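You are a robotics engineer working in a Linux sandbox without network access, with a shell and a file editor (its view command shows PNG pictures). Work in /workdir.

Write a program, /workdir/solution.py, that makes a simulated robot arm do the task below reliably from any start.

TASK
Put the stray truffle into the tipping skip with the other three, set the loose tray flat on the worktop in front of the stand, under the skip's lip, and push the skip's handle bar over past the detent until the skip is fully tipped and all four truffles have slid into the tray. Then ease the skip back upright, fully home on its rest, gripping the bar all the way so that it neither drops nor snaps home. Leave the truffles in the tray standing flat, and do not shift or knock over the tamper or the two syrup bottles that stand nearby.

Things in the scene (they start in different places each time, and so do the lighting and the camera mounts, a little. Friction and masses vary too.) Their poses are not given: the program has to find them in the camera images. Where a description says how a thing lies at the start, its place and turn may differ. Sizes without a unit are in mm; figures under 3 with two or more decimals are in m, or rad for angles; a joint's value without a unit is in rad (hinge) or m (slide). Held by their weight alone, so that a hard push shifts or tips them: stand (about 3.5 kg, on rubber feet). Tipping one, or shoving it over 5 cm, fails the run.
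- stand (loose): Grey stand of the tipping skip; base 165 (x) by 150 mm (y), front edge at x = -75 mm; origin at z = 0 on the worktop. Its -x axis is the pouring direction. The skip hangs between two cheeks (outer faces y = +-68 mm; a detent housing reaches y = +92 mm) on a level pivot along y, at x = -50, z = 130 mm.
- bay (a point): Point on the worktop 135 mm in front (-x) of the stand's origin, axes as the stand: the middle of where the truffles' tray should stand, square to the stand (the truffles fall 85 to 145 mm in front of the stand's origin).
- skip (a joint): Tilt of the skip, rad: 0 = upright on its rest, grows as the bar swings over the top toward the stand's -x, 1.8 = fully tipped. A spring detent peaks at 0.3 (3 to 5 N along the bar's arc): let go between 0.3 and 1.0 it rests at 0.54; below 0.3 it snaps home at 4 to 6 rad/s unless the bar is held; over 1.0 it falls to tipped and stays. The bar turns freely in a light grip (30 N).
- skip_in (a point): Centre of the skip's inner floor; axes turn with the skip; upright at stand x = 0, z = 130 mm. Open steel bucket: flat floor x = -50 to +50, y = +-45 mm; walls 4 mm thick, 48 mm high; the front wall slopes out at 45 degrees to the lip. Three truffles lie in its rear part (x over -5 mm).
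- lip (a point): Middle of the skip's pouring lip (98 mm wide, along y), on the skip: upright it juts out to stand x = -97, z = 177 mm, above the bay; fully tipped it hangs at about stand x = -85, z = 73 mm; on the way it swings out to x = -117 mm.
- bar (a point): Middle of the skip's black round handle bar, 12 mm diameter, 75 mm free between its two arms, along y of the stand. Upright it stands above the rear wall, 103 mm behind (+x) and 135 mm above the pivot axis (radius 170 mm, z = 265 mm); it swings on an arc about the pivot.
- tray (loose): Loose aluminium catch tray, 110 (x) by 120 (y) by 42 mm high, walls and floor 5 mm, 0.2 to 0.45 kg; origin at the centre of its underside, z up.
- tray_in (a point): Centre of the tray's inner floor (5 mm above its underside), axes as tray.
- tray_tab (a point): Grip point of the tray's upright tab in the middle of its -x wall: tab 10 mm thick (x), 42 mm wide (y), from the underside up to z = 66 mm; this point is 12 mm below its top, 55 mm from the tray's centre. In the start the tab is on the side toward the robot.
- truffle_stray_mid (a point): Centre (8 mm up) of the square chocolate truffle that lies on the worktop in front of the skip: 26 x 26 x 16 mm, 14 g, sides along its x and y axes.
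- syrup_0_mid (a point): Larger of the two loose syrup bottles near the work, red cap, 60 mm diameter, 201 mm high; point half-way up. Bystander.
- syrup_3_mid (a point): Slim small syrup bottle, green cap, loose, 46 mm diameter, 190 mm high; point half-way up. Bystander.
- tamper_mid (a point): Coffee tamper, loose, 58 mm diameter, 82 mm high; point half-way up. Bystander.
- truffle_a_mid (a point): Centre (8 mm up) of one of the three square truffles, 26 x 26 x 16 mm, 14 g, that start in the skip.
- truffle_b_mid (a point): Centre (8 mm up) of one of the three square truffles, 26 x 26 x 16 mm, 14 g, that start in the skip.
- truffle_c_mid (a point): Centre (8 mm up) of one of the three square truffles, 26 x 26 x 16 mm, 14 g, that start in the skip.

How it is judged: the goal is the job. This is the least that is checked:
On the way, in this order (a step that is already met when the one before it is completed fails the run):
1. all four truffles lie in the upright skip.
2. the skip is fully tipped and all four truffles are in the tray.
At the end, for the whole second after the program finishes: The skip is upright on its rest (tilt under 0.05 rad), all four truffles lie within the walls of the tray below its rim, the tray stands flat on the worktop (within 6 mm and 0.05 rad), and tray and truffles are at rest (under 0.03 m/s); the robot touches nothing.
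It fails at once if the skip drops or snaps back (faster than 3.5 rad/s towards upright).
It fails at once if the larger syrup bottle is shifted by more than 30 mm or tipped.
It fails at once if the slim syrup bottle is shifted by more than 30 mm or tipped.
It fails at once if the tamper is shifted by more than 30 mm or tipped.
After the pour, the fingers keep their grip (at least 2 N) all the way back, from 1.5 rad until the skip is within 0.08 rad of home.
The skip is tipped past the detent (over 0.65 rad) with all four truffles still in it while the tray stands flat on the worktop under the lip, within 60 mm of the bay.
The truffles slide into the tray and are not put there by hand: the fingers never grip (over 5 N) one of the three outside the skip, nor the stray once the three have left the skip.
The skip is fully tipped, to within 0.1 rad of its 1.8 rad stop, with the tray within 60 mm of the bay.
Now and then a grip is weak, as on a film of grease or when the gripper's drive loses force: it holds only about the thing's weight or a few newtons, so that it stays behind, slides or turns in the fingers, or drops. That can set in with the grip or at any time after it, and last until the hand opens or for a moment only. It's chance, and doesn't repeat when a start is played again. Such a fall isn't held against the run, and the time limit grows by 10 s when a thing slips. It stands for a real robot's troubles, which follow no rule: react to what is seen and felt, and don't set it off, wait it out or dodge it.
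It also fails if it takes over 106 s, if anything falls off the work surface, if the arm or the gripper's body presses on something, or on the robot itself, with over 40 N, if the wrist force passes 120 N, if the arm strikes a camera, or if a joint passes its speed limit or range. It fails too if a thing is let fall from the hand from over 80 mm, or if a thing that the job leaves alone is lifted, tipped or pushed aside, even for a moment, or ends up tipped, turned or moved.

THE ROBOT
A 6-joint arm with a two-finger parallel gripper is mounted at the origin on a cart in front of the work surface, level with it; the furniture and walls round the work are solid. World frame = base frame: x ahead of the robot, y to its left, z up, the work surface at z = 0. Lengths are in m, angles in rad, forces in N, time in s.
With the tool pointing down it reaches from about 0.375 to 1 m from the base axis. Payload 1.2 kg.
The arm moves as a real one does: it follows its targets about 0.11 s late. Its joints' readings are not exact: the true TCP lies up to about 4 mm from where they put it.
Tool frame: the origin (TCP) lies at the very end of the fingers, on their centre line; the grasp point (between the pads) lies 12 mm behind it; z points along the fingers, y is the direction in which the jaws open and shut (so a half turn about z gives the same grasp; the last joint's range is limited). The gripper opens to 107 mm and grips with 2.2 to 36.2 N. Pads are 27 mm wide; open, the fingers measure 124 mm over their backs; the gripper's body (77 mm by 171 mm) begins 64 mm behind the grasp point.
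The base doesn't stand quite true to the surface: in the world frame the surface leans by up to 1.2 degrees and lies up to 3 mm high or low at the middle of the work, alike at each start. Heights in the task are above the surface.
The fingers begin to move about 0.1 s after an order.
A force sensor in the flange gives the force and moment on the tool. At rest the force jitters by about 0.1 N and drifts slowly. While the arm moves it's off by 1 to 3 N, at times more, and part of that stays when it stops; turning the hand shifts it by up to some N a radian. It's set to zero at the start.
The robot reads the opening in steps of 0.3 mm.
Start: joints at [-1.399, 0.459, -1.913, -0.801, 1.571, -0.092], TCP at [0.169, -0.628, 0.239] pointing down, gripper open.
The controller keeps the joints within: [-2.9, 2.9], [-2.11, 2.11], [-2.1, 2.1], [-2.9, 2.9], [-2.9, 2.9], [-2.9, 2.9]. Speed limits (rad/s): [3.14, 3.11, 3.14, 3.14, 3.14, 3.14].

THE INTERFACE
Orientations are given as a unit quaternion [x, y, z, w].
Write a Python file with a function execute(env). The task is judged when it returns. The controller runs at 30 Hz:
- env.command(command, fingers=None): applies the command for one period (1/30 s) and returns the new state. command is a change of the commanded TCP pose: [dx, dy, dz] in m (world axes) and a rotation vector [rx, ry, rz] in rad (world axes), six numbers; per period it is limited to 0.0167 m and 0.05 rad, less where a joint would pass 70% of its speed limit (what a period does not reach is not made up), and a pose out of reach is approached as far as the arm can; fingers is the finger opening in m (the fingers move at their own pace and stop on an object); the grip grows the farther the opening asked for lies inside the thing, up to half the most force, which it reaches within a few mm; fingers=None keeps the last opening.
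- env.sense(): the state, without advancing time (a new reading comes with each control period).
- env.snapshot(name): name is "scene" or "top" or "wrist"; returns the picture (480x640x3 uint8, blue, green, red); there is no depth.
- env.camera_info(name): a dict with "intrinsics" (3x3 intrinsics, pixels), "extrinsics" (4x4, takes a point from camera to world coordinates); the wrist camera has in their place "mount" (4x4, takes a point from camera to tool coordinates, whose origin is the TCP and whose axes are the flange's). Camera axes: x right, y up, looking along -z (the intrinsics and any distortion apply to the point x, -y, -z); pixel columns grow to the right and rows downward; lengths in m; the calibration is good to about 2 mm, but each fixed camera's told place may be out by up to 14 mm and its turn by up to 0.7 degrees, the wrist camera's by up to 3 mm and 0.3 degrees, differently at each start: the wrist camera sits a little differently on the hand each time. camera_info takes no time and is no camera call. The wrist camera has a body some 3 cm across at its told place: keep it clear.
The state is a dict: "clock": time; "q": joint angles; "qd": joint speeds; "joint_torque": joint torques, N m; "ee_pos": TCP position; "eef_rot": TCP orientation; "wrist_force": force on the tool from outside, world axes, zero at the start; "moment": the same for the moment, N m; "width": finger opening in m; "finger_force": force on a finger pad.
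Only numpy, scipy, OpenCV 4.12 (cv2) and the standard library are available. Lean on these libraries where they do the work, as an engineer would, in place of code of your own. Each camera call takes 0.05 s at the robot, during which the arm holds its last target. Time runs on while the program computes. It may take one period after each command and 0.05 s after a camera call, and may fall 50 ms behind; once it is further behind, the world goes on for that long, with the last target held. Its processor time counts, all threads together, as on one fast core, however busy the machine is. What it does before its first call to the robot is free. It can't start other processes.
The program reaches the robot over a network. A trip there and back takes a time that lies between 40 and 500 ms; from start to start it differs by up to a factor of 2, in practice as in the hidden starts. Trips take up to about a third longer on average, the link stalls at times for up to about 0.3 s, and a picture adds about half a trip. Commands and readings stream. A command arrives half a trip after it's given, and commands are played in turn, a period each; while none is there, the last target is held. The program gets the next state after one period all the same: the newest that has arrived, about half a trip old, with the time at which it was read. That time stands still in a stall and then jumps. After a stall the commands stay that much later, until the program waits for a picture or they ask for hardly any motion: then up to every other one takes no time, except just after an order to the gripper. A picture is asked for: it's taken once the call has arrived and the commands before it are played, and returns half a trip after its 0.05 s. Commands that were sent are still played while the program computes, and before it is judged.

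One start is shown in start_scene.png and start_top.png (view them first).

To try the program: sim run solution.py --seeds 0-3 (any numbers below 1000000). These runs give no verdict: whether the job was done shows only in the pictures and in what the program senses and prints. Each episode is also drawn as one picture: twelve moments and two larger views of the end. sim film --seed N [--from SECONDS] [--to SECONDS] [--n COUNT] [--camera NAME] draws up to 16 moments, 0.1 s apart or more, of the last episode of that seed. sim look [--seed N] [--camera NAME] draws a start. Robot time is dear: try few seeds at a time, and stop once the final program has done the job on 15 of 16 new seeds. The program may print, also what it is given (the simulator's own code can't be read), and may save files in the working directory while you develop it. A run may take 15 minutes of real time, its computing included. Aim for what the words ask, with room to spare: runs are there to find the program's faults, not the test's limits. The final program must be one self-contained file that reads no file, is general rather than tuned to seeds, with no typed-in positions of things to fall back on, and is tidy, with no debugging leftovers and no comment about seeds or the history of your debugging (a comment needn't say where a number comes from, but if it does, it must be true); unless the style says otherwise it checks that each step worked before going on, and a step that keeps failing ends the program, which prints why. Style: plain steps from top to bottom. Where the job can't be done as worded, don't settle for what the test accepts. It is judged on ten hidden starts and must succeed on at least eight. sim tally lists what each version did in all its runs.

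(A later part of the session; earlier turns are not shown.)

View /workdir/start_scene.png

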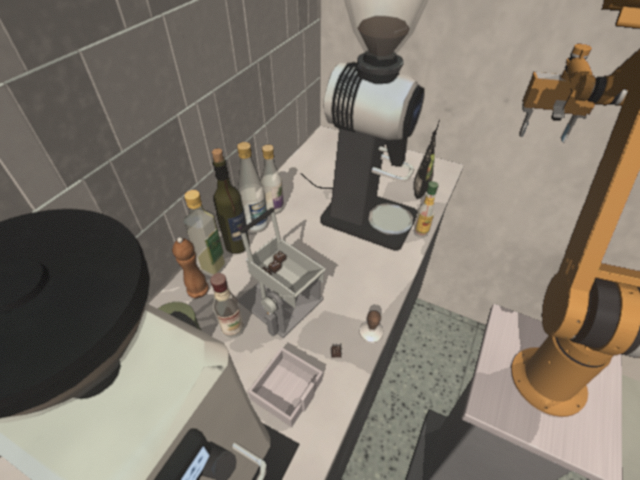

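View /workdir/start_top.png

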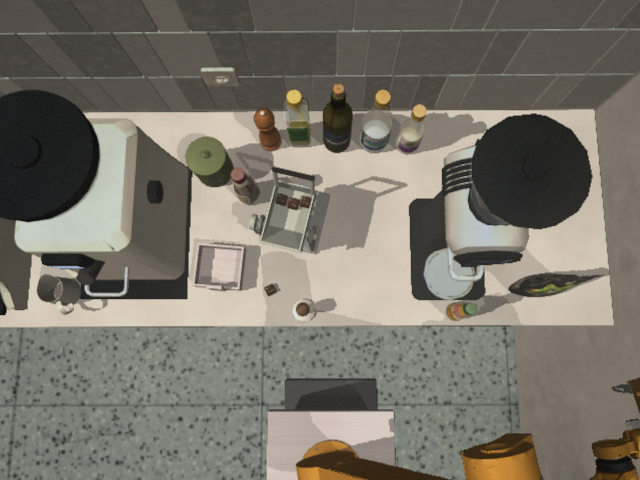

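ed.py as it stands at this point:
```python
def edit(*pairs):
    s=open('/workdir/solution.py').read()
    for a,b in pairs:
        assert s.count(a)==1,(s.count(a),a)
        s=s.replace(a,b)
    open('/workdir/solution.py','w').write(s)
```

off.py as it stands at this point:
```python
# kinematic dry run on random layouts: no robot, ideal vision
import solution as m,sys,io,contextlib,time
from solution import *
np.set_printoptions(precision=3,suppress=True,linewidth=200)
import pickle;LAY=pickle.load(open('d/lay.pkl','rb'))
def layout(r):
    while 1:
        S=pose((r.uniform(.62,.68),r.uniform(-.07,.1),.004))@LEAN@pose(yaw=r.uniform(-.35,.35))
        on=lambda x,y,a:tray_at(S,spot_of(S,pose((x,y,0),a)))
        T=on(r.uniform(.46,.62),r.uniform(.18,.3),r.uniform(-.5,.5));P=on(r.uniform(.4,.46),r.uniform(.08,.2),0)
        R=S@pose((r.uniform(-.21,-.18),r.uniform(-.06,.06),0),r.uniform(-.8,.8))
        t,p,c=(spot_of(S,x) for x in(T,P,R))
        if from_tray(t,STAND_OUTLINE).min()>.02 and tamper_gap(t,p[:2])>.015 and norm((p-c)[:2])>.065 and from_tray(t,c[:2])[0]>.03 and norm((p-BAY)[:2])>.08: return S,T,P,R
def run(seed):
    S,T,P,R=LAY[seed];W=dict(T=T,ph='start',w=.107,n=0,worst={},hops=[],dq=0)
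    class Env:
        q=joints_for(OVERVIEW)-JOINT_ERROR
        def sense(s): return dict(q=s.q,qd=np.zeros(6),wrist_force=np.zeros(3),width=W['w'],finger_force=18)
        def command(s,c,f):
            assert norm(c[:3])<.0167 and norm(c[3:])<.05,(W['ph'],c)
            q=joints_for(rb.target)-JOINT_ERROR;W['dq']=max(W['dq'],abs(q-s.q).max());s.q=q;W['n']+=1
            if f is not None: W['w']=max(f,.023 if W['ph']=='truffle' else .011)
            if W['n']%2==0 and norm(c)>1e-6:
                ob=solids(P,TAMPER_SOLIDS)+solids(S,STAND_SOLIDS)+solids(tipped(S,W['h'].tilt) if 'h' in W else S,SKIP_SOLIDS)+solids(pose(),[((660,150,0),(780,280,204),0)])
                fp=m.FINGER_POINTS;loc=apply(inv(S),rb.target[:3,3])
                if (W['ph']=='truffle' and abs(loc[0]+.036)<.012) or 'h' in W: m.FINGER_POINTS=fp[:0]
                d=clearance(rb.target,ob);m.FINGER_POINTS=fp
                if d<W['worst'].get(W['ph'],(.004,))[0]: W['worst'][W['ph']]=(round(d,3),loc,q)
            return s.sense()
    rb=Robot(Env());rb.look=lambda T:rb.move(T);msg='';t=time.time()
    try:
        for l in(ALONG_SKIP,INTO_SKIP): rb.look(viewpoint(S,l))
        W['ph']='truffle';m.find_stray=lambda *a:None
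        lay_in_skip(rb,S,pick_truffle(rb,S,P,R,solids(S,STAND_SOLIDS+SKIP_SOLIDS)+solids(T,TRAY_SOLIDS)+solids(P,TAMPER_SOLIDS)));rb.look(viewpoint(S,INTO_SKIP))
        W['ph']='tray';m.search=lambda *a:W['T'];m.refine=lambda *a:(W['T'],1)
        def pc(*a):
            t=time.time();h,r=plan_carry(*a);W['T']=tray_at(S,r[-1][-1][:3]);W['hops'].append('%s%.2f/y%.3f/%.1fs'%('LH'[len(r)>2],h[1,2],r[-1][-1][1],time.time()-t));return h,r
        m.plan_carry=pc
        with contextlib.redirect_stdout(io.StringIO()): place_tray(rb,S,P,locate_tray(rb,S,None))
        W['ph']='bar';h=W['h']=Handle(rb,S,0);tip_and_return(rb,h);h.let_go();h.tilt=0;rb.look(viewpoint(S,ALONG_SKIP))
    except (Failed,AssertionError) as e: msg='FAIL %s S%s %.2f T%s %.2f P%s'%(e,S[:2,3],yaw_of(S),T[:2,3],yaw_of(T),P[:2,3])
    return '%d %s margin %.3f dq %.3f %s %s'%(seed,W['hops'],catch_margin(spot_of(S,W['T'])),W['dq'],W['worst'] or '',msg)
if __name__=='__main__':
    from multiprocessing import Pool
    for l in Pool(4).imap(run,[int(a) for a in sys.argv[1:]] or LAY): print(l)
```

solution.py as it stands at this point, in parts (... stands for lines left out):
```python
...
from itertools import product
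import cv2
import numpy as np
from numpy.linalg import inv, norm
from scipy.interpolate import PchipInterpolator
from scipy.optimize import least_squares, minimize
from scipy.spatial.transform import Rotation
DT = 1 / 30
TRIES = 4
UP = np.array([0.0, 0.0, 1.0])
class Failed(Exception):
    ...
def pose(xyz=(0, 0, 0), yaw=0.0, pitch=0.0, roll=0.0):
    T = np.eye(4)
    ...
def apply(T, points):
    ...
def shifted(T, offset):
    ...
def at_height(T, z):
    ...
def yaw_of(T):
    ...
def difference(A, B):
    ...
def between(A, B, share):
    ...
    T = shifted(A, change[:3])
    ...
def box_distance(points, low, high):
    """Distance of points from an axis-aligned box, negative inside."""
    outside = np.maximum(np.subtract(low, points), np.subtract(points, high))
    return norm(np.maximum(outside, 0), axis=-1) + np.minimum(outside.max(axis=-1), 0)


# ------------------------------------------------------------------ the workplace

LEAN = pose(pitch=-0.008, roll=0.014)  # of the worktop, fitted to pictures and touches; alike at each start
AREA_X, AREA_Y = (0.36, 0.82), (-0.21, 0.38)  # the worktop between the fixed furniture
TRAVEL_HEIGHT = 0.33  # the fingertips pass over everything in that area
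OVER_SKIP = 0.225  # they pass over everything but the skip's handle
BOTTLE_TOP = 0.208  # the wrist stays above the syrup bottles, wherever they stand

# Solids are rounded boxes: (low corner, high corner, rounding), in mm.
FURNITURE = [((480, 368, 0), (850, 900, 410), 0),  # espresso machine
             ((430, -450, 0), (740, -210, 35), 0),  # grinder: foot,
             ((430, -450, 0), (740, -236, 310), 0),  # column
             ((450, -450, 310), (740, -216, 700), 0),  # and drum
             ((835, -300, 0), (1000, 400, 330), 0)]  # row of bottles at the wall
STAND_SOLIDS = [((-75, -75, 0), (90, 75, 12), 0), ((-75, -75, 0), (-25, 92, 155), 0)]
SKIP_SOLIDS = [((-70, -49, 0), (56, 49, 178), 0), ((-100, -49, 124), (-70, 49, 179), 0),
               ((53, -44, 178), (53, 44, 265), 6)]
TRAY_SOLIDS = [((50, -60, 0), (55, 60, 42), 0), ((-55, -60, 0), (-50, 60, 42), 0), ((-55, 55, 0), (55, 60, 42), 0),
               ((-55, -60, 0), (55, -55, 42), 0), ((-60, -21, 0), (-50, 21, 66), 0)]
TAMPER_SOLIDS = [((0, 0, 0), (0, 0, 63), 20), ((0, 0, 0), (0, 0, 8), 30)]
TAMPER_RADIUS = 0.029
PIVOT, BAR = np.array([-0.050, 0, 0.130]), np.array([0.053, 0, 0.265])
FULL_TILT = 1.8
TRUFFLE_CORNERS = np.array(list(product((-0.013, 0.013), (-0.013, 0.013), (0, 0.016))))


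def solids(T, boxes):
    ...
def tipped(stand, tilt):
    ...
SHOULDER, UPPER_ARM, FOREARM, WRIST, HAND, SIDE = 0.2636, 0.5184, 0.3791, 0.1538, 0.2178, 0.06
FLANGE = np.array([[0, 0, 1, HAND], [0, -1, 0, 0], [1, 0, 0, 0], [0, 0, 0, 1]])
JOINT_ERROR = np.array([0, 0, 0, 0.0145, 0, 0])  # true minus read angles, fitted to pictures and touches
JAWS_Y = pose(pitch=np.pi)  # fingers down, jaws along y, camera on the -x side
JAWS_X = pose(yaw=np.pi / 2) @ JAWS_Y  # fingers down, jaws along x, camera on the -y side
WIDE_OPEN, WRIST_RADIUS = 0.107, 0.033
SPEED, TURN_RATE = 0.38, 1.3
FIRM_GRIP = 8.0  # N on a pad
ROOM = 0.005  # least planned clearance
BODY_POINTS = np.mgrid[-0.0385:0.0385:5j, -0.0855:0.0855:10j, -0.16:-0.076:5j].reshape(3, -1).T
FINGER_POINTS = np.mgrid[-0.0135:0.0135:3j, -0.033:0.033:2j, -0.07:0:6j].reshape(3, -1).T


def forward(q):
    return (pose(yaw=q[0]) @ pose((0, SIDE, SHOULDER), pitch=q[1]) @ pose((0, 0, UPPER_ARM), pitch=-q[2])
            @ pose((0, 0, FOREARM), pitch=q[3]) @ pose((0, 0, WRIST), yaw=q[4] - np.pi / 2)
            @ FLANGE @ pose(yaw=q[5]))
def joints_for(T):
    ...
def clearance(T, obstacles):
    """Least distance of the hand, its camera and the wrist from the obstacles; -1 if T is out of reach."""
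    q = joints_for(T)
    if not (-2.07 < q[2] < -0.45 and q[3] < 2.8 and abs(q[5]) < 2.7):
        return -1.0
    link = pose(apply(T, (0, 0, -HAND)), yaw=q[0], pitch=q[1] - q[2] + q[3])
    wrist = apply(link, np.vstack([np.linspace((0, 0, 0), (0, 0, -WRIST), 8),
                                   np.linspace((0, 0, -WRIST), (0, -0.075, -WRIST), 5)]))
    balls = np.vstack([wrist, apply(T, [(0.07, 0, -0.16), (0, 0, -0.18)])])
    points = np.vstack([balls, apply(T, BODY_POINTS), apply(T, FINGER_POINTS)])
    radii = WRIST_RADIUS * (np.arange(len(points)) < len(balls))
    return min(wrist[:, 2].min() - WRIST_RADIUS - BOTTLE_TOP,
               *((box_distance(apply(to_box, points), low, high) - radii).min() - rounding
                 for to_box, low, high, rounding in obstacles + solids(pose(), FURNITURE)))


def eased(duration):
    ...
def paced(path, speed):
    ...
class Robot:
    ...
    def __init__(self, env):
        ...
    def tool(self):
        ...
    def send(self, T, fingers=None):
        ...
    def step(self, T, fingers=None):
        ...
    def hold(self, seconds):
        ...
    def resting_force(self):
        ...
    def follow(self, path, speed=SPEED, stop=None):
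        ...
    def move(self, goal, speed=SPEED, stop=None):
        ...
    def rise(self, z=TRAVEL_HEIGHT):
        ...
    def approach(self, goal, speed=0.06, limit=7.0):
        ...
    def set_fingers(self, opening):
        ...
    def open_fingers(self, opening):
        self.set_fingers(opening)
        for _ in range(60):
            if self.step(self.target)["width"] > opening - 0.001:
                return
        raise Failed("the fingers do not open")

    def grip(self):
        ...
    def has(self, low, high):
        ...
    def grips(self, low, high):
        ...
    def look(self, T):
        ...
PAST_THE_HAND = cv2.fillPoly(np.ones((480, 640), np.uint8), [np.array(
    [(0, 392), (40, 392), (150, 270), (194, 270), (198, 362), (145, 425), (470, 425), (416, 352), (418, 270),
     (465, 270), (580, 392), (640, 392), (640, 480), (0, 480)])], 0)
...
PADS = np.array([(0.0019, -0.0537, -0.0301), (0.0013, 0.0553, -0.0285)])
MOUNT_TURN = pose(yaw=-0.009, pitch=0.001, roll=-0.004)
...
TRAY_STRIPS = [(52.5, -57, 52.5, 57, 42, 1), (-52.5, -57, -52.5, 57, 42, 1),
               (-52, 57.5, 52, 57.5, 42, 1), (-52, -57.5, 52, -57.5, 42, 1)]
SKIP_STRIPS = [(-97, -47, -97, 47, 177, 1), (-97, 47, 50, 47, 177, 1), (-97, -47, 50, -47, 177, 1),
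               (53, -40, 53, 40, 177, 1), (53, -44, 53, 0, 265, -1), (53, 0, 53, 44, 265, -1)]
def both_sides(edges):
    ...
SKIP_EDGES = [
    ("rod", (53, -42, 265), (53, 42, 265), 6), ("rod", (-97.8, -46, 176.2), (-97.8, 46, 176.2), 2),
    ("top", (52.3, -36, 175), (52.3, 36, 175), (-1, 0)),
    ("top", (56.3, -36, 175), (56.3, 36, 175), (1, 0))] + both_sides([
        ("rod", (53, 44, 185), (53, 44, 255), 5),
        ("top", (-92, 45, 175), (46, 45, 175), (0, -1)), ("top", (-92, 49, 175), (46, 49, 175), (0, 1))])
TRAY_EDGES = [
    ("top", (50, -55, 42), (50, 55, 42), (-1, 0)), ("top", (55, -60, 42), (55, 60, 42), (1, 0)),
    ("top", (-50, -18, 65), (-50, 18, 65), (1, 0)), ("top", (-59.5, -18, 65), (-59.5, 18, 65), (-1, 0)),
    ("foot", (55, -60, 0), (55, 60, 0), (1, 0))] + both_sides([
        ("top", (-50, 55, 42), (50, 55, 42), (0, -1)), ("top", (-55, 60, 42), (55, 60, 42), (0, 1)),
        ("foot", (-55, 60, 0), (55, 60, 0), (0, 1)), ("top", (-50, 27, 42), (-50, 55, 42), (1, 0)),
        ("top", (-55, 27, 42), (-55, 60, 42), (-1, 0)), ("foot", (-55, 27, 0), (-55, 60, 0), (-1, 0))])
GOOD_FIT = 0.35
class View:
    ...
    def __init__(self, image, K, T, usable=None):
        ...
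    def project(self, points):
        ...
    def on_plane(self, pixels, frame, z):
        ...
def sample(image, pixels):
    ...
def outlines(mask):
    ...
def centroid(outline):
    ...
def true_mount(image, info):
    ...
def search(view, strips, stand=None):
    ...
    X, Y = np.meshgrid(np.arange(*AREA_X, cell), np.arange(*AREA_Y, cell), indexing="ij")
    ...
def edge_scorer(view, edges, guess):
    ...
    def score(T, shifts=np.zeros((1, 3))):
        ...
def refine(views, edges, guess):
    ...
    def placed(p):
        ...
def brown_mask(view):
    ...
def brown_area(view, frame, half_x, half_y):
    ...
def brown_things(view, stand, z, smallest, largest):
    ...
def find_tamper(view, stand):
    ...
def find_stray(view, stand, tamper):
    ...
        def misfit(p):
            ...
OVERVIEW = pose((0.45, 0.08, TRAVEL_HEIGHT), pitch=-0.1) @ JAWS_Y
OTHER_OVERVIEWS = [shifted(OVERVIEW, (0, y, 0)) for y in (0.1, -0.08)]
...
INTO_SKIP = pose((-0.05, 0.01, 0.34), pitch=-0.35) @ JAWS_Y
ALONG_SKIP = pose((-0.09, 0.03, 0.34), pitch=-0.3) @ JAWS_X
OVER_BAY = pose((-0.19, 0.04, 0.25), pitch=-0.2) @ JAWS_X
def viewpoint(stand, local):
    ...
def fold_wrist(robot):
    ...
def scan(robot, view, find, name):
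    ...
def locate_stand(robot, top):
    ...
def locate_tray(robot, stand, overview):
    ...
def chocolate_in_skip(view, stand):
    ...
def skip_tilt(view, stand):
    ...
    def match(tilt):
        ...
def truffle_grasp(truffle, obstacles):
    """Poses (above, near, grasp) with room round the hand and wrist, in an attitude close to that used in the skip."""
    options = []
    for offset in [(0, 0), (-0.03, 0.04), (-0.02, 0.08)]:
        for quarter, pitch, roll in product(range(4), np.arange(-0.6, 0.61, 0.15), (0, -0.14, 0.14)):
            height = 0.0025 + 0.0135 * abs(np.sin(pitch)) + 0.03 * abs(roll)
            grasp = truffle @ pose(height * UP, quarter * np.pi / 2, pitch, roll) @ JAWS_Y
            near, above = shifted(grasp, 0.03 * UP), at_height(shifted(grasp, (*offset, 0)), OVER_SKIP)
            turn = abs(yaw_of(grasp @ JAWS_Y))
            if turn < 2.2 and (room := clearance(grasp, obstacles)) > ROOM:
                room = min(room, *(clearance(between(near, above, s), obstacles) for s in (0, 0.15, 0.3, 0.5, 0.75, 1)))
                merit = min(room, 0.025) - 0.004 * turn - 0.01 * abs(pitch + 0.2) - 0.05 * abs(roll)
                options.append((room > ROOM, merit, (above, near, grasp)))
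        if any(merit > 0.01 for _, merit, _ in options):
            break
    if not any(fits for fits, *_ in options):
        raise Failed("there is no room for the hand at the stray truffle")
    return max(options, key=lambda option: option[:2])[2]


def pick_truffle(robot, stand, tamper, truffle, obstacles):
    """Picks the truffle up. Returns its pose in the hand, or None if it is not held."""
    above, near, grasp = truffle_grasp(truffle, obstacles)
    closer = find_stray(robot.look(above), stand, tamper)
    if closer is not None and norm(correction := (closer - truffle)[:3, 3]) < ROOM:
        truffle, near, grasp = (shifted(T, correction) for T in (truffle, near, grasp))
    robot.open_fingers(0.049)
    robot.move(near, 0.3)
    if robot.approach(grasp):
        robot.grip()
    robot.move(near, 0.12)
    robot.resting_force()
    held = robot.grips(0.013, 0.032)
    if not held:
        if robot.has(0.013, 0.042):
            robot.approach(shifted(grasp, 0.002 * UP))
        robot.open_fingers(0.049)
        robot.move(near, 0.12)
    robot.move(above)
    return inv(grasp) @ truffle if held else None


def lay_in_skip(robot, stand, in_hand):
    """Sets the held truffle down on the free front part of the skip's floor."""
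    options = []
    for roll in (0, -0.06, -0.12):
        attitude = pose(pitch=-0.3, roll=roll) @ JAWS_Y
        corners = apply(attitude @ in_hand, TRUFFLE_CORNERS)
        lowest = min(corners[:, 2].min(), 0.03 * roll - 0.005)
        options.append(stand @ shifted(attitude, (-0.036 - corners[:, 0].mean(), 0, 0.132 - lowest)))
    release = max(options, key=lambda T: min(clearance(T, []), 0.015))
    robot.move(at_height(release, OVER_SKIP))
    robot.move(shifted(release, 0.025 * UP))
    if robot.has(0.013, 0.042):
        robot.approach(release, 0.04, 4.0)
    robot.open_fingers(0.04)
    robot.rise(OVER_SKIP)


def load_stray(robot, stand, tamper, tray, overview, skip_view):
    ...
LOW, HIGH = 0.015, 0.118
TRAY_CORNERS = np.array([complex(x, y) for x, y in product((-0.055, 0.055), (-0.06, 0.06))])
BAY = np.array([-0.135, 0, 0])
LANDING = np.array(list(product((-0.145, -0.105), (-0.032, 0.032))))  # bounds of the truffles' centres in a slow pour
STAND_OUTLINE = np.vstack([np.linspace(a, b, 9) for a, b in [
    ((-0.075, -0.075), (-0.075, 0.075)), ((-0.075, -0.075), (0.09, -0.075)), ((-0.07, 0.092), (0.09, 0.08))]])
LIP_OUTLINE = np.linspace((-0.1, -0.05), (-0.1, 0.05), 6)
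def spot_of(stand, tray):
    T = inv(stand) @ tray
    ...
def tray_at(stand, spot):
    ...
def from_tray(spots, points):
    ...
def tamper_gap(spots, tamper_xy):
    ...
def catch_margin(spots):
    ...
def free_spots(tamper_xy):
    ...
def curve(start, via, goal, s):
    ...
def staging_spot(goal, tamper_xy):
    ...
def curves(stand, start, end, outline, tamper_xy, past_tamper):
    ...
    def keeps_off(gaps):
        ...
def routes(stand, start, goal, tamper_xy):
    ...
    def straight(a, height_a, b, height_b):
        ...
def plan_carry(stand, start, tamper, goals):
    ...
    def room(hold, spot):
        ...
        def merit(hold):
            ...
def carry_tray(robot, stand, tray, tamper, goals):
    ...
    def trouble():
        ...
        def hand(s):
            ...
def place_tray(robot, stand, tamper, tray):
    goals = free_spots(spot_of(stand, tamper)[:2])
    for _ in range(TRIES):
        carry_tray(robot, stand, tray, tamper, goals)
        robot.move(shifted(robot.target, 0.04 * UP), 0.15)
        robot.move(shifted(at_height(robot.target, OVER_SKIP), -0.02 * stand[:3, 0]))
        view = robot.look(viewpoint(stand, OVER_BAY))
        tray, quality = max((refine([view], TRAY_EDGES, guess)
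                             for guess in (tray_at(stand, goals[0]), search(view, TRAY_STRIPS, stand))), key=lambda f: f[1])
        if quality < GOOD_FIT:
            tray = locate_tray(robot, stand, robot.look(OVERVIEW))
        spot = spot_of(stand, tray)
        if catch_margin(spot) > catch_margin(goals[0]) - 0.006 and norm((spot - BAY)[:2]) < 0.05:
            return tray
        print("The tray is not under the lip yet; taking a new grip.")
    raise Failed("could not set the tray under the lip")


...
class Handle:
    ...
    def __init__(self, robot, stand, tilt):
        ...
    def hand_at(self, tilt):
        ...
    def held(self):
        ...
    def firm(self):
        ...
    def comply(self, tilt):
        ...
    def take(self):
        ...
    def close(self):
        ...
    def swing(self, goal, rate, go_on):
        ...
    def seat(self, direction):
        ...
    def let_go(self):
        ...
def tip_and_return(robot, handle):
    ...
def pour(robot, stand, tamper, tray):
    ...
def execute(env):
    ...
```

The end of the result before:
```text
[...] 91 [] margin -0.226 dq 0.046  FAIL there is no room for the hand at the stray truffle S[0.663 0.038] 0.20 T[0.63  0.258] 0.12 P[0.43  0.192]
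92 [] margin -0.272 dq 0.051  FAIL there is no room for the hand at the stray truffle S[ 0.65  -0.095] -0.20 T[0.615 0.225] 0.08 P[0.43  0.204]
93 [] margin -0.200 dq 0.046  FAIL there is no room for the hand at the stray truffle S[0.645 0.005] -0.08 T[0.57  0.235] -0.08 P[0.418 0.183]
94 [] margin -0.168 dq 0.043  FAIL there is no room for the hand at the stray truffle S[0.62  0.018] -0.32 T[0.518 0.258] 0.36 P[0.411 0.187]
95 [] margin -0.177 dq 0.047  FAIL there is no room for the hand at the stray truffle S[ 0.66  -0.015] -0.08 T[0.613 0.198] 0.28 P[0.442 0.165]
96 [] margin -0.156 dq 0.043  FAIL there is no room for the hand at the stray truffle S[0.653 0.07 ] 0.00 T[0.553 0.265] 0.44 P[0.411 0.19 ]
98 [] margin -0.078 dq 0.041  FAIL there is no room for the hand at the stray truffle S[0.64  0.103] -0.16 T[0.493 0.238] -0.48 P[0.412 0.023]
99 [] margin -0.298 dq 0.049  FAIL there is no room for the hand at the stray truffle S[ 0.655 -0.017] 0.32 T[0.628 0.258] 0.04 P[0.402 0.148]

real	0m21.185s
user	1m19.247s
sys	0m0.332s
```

```bash
cd /workdir; python3 - <<'E'
from ed import edit
edit(("min(wrist[:, 2].min() - WRIST_RADIUS - BOTTLE_TOP,","min(box_distance(wrist, *BOTTLE_SPACE).min() - WRIST_RADIUS,"),
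("BOTTLE_TOP = 0.208  # the wrist stays above the syrup bottles, wherever they stand","BOTTLE_SPACE = (0.64, -1, 0), (1, 1, 0.208)  # over the rear of the worktop the wrist stays above syrup-bottle height"),
("((430, -450, 0), (740, -236, 310), 0),  # column","((360, -450, 0), (740, -236, 310), 0),  # column, with the ledge in front of it,"))
E
time OMP_NUM_THREADS=1 python3 off.py > off.txt; grep -c "\['L" off.txt; grep -E "FAIL|\{|', '|margin (-|0.00)" off.txt | cut -c1-260 | head -40
```

```text
36
3 ['H0.00/y-0.020/0.9s'] margin 0.003 dq 0.054  
9 ['H0.15/y0.020/7.2s', 'L0.00/y0.000/0.6s'] margin 0.016 dq 0.048  
10 ['H0.00/y0.000/0.9s'] margin 0.016 dq 0.046 {'tray': (np.float64(-0.001), array([-0.135,  0.179,  0.059]), array([ 0.234,  1.058, -1.177,  2.452, -1.583, -1.697]))} 
11 ['L0.10/y0.000/0.4s'] margin 0.016 dq 0.054 {'tray': (np.float64(0.003), array([-0.109,  0.191,  0.102]), array([ 0.327,  1.033, -1.078,  2.525, -1.668, -1.041]))} 
12 [] margin -0.149 dq 0.042  FAIL there is no room for the hand at the stray truffle S[0.64 0.05] -0.24 T[0.528 0.26 ] -0.40 P[0.42  0.122]
21 ['L-0.20/y0.000/0.7s'] margin 0.016 dq 0.049 {'tray': (np.float64(-0.002), array([-0.212, -0.001,  0.223]), array([-0.293,  0.601, -1.64 ,  2.344, -1.419, -2.151]))} 
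22 ['H-0.10/y0.024/5.3s', 'L-0.25/y0.000/0.5s'] margin 0.016 dq 0.050  
24 ['L0.05/y0.028/1.6s', 'L-0.15/y0.000/0.5s'] margin 0.016 dq 0.051  
35 ['H-0.10/y0.024/2.0s', 'L-0.25/y0.000/0.5s'] margin 0.016 dq 0.050 {'truffle': (np.float64(-0.003), array([-0.036,  0.001,  0.221]), array([-0.258,  0.702, -1.359,  2.31 , -1.582, -0.356])), 'tray': (np.float64(0.002), array([-0.212, -0.001,  0.223]), array
44 ['H-0.10/y0.024/4.3s', 'L-0.30/y0.000/0.6s'] margin 0.016 dq 0.049 {'tray': (np.float64(0.0), array([-0.219,  0.033,  0.222]), array([-0.306,  0.564, -1.74 ,  2.345, -1.498, -2.049]))} 
50 ['H0.05/y0.024/5.3s', 'L-0.05/y0.000/0.6s'] margin 0.016 dq 0.049 {'tray': (np.float64(-0.001), array([-0.211,  0.001,  0.22 ]), array([-0.303,  0.58 , -1.721,  2.364, -1.546, -2.194]))} 
60 ['H0.05/y0.024/6.7s', 'L-0.10/y0.000/0.6s'] margin 0.016 dq 0.049 {'tray': (np.float64(-0.002), array([-0.219,  0.035,  0.222]), array([-0.309,  0.578, -1.745,  2.392, -1.632, -2.011]))} 
62 ['L0.15/y0.020/1.3s', 'L-0.05/y0.000/0.6s'] margin 0.016 dq 0.048 {'tray': (np.float64(0.002), array([-0.215,  0.033,  0.222]), array([-0.282,  0.639, -1.643,  2.456, -1.73 , -1.867]))} 
69 ['H0.00/y0.000/1.2s'] margin 0.016 dq 0.047 {'tray': (np.float64(-0.002), array([-0.09 ,  0.236,  0.112]), array([ 0.289,  1.016, -1.105,  2.565, -1.582, -1.562]))} 
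73 [] margin -0.302 dq 0.049  FAIL there is no room for the hand at the stray truffle S[ 0.673 -0.04 ] 0.32 T[0.613 0.24 ] -0.36 P[0.415 0.217]
76 ['H-0.25/y0.008/3.9s'] margin 0.015 dq 0.049 {'truffle': (np.float64(0.001), array([-0.035,  0.001,  0.222]), array([-0.24 ,  0.769, -1.222,  2.38 , -1.59 , -0.376]))} 
84 ['H-0.10/y0.024/4.0s', 'L-0.25/y0.000/0.4s'] margin 0.016 dq 0.050  
86 [] margin -0.143 dq 0.042  FAIL the tamper stands where the tray has to go S[0.64  0.088] -0.08 T[0.51  0.275] -0.40 P[0.429 0.097]
88 ['H0.10/y0.032/2.5s', 'L-0.10/y0.000/0.5s'] margin 0.016 dq 0.049  
91 ['H0.05/y0.000/0.7s'] margin 0.016 dq 0.049 {'tray': (np.float64(-0.004), array([-0.043,  0.227,  0.07 ]), array([ 0.294,  1.079, -1.082,  2.517, -1.631, -1.396]))} 
99 ['H0.05/y0.032/3.3s', 'L-0.10/y0.000/0.5s'] margin 0.016 dq 0.049 {'tray': (np.float64(-0.002), array([-0.212,  0.001,  0.222]), array([-0.288,  0.62 , -1.621,  2.396, -1.504, -2.181]))} 

real	2m54.627s
user	11m5.956s
sys	0m11.418s
```

```bash
cd /workdir; python3 - <<'E'
from ed import edit
edit(("-0.02 * stand[:3, 0]))","(-0.02, 0.01, 0)))"),
("min(clearance(T, []), 0.015))","min(clearance(at_height(T, OVER_SKIP), []), 0.012))"),("(0, -0.06, -0.12)","(0, -0.05, -0.1, -0.15)"),
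("-0.033:0.033:2j","-0.03:0.03:2j"),("((0, 0, 0), (0, 0, 8), 30)","((0, 0, 0), (0, 0, 3), 30)"),
("    robot.open_fingers(0.049)\n    robot.move(near, 0.3)","    robot.open_fingers(0.042)\n    robot.move(near, 0.3)"),("open_fingers(0.049)","open_fingers(0.042)"),
("for offset in [(0, 0), (-0.03, 0.04), (-0.02, 0.08)]:","for offset, most_roll in [((0, 0), 0.14), ((-0.03, 0.04), 0.14), ((0, 0.03), 0.25), ((-0.02, 0.09), 0.25)]:"),("(0, -0.14, 0.14)","(0, -most_roll, most_roll)"),
('''if self.step(self.target)["width"] > opening - 0.001:''','''if self.step(self.target)["width"] > opening - 0.002:'''),
("    robot.open_fingers(0.042)\n    robot.move(near, 0.3)","    robot.set_fingers(0.042)\n    robot.move(near, 0.25)"),
)
E
sed -i 's/((660,150,0)/((690,150,0)/' off.py;  OMP_NUM_THREADS=1 python3 off.py 12 73 21 35 44 50 60 76 91 23 28 87 | cut -c1-260; bash run.sh 44; bash run.sh 12; bash run.sh 3
```

```text
12 ['H0.15/y-0.036/2.0s', 'L0.00/y-0.024/0.7s', 'L0.00/y-0.024/0.6s', 'L0.00/y-0.024/0.6s'] margin -0.001 dq 0.045  FAIL could not set the tray under the lip S[0.64 0.05] -0.24 T[0.528 0.26 ] -0.40 P[0.42  0.122]
73 [] margin -0.302 dq 0.049  FAIL there is no room for the hand at the stray truffle S[ 0.673 -0.04 ] 0.32 T[0.613 0.24 ] -0.36 P[0.415 0.217]
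21 ['L-0.20/y0.000/0.5s'] margin 0.016 dq 0.049  
35 ['H-0.10/y0.024/1.5s', 'L-0.25/y0.000/0.5s'] margin 0.016 dq 0.050  
44 ['H-0.10/y0.024/4.2s', 'L-0.30/y0.000/0.4s'] margin 0.016 dq 0.049  
50 ['H0.05/y0.024/5.1s', 'L-0.05/y0.000/0.5s'] margin 0.016 dq 0.049  
60 ['H0.05/y0.024/5.6s', 'L-0.10/y0.000/0.5s'] margin 0.016 dq 0.049  
76 ['H-0.25/y0.008/4.8s'] margin 0.015 dq 0.049  
91 ['H0.05/y0.000/0.9s'] margin 0.016 dq 0.049  
23 ['L0.20/y0.008/0.5s'] margin 0.015 dq 0.050  
28 ['L0.00/y0.000/0.4s'] margin 0.016 dq 0.043  
87 ['L-0.20/y0.000/0.6s'] margin 0.016 dq 0.050  
seed 44: ran (75.88 s, 3.97 s of it while the program computed)
  peaks (forces smoothed over 0.04 s; joint_speed as a share of its limit): {'wrist_N': 11.94, 'joint_speed': 0.47}
  printed:
    11.9 refine [ 0.6248 -0.0429  0.0032] y0.323 z[-0.01 -0.01] | 0.56771
    12.3 refine [ 0.6248 -0.0429  0.0032] y0.323 z[-0.01 -0.01] | 0.56771
    12.3 find_tamper [0.4137 0.1651 0.0044] y0.323 z[-0.01 -0.01]
    12.5 chocolate_in_skip 0.00233
    12.5 find_stray [ 0.4222 -0.0508  0.0015] y0.430 z[-0.01 -0.01]
    14.3 find_stray [ 0.4212 -0.0518  0.0014] y0.459 z[-0.01 -0.01]
    24.2 chocolate_in_skip 0.00301
    The stray truffle is in the skip.
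    26.7 refine [0.5337 0.2272 0.0062] y-0.162 z[-0.01 -0.01] | 0.54509
    26.9 refine [0.5352 0.2283 0.0001] y-0.160 z[-0.01 -0.01] | 0.55076
    27.6 plan_carry [-0.055  -0.0014  0.0381] y-1.571 z[ 0.  -0.1] | [array([[ 0.0009,  0.2855, -0.4825,  0.    ],
           [ 0.0009,  0.2855, -0.4825,  0.059 ],
           [ 0.0009,  0.2855, -0.4825,  0.118 ]]), array([[ 0.0009,  0.2855, -0.4825,  0.118 ],
           [-0.243 ,  0.0588, -0.7162,  0.118 ],
           [-0.167 ,  0.032 , -0.15  ,  0.118 ]]), array([[-0.167 ,  0.032 , -0.15  ,  0.118 ],
           [-0.167 ,  0.032 , -0.15  ,  0.0665],
           [-0.167 ,  0.032 , -0.15  ,  0.015 ]]), array([[-0.167,  0.032, -0.15 ,  0.015],
           [-0.157,  0.028, -0.15 ,  0.015],
           [-0.147,  0.024, -0.15 ,  0.015]])]
    40.3 refine [ 0.5    -0.0886 -0.0053] y0.321 z[-0.01 -0.01] | 0.23339
    40.4 refine [ 0.4762 -0.0673 -0.0026] y0.163 z[-0.01 -0.01] | 0.60367
    The tray is not under the lip yet; taking a new grip.
    40.6 plan_carry [-0.055  -0.0041  0.0386] y-1.571 z[ 0.  -0.3] | [array([[-0.1487,  0.0239, -0.16  ,  0.    ],
           [-0.1487,  0.0239, -0.16  ,  0.0075],
           [-0.1487,  0.0239, -0.16  ,  0.015 ]]), array([[-0.1487,  0.0239, -0.16  ,  0.015 ],
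           [-0.1939,  0.0119, -0.08  ,  0.015 ],
           [-0.139 ,  0.    ,  0.    ,  0.015 ]])]
    50.0 refine [ 0.491  -0.0854 -0.0021] y0.315 z[-0.01 -0.01] | 0.66472
    50.0 refine [ 0.4906 -0.0855 -0.0017] y0.315 z[-0.01 -0.01] | 0.65320
    The tray stands under the lip.
    54.5 take None
    56.6 swing True
    62.1 swing True
    67.9 swing True
    70.1 swing True
    74.4 skip_tilt 0.01000
    74.4 chocolate_in_skip 0.00000
    74.5 find_stray [ 0.4397 -0.0563  0.0015] y1.266 z[-0.01 -0.01]
    The truffles are in the tray and the skip is home.
    spot [-0.1404  0.002  -0.0076] tamper [-0.1342  0.2641  0.    ]
    log 9f25
seed 44 drawn, picture: /workdir/pics/film_13_44.png
1 run
seed 12: ran (61.09 s, 2.33 s of it while the program computed)
  peaks (forces smoothed over 0.04 s; joint_speed as a share of its limit): {'wrist_N': 9.74, 'joint_speed': 0.46}
  printed:
    11.1 refine [0.6354 0.0495 0.0035] y-0.228 z[-0.01 -0.01] | 0.58666
    11.4 refine [0.6354 0.0495 0.0035] y-0.228 z[-0.01 -0.01] | 0.58666
    11.4 find_tamper [ 0.3871 -0.2045 -0.0021] y-0.228 z[-0.01 -0.01]
    11.6 chocolate_in_skip 0.00216
    11.6 find_stray [0.469  0.1577 0.0037] y0.330 z[-0.01 -0.01]
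    13.2 find_stray [0.4683 0.1577 0.0037] y-1.191 z[-0.01 -0.01]
    22.6 chocolate_in_skip 0.00274
    The stray truffle is in the skip.
    25.4 refine [0.5185 0.2579 0.0048] y-0.392 z[-0.01 -0.01] | 0.65102
    25.5 refine [0.5185 0.2579 0.0048] y-0.392 z[-0.01 -0.01] | 0.65119
    25.8 plan_carry [-0.055   0.0021  0.0382] y-1.571 z[0.   0.15] | [array([[-0.161 ,  0.1767, -0.1636,  0.    ],
           [-0.161 ,  0.1767, -0.1636,  0.0075],
           [-0.161 ,  0.1767, -0.1636,  0.015 ]]), array([[-0.161 ,  0.1767, -0.1636,  0.015 ],
           [-0.18  ,  0.0883, -0.0818,  0.015 ],
           [-0.139 ,  0.    ,  0.    ,  0.015 ]])]
    35.7 refine [0.4987 0.0808 0.0009] y-0.236 z[-0.01 -0.01] | 0.70822
    35.8 refine [0.4987 0.0808 0.0009] y-0.237 z[-0.01 -0.01] | 0.70821
    The tray stands under the lip.
    39.9 take None
    42.0 swing True
    47.7 swing True
    52.9 swing True
    55.1 swing True
    59.7 skip_tilt 0.01000
    59.7 chocolate_in_skip 0.00000
    59.7 find_stray [0.5379 0.1139 0.0036] y-0.303 z[-0.01 -0.01]
    The truffles are in the tray and the skip is home.
    spot [-0.1403 -0.0004 -0.0084] tamper [-0.1845 -0.3036 -0.    ]
    log 9140
seed 12 drawn, picture: /workdir/pics/film_14_12.png
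1 run
seed 3: ran (62.92 s, 2.95 s of it while the program computed)
  peaks (forces smoothed over 0.04 s; joint_speed as a share of its limit): {'wrist_N': 10.7, 'joint_speed': 0.47}
  printed:
    11.2 refine [0.6304 0.0858 0.0063] y0.130 z[-0.01 -0.01] | 0.54650
    11.6 refine [0.6304 0.0858 0.0063] y0.130 z[-0.01 -0.01] | 0.54650
    11.6 find_tamper [0.4432 0.1305 0.0054] y0.130 z[-0.01 -0.01]
    11.8 chocolate_in_skip 0.00225
    11.8 find_stray [0.4405 0.0353 0.004 ] y0.507 z[-0.01 -0.01]
    13.4 find_stray [0.4401 0.0342 0.004 ] y0.518 z[-0.01 -0.01]
    22.7 chocolate_in_skip 0.00292
    The stray truffle is in the skip.
    25.2 refine [0.4749 0.2677 0.0045] y0.377 z[-0.01 -0.01] | 0.58045
    25.3 refine [0.4749 0.2677 0.0045] y0.376 z[-0.01 -0.01] | 0.58024
    25.7 plan_carry [-0.055  0.     0.038] y-1.571 z[0. 0.] | [array([[-0.1305,  0.2005,  0.2466,  0.    ],
           [-0.1305,  0.2005,  0.2466,  0.059 ],
           [-0.1305,  0.2005,  0.2466,  0.118 ]]), array([[-0.1305,  0.2005,  0.2466,  0.118 ],
           [-0.2488,  0.2043,  0.1983,  0.118 ],
           [-0.167 , -0.032 ,  0.15  ,  0.118 ]]), array([[-0.167 , -0.032 ,  0.15  ,  0.118 ],
           [-0.167 , -0.032 ,  0.15  ,  0.0665],
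           [-0.167 , -0.032 ,  0.15  ,  0.015 ]]), array([[-0.167, -0.032,  0.15 ,  0.015],
           [-0.157, -0.028,  0.15 ,  0.015],
           [-0.147, -0.024,  0.15 ,  0.015]])]
    37.6 refine [0.4863 0.0423 0.0009] y0.273 z[-0.01 -0.01] | 0.54016
    37.7 refine [0.4863 0.0422 0.001 ] y0.273 z[-0.01 -0.01] | 0.54004
    The tray stands under the lip.
    41.8 take None
    43.9 swing True
    49.6 swing True
    54.5 swing True
    56.7 swing True
    61.5 skip_tilt -0.01000
    61.5 chocolate_in_skip 0.00000
    61.6 find_stray [0.4842 0.029  0.0043] y0.683 z[-0.01 -0.01]
    The truffles are in the tray and the skip is home.
    spot [-0.1486 -0.0245  0.1427] tamper [-0.1798  0.0687  0.    ]
    log 09a1
seed 3 drawn, picture: /workdir/pics/film_15_3.png
1 run
```

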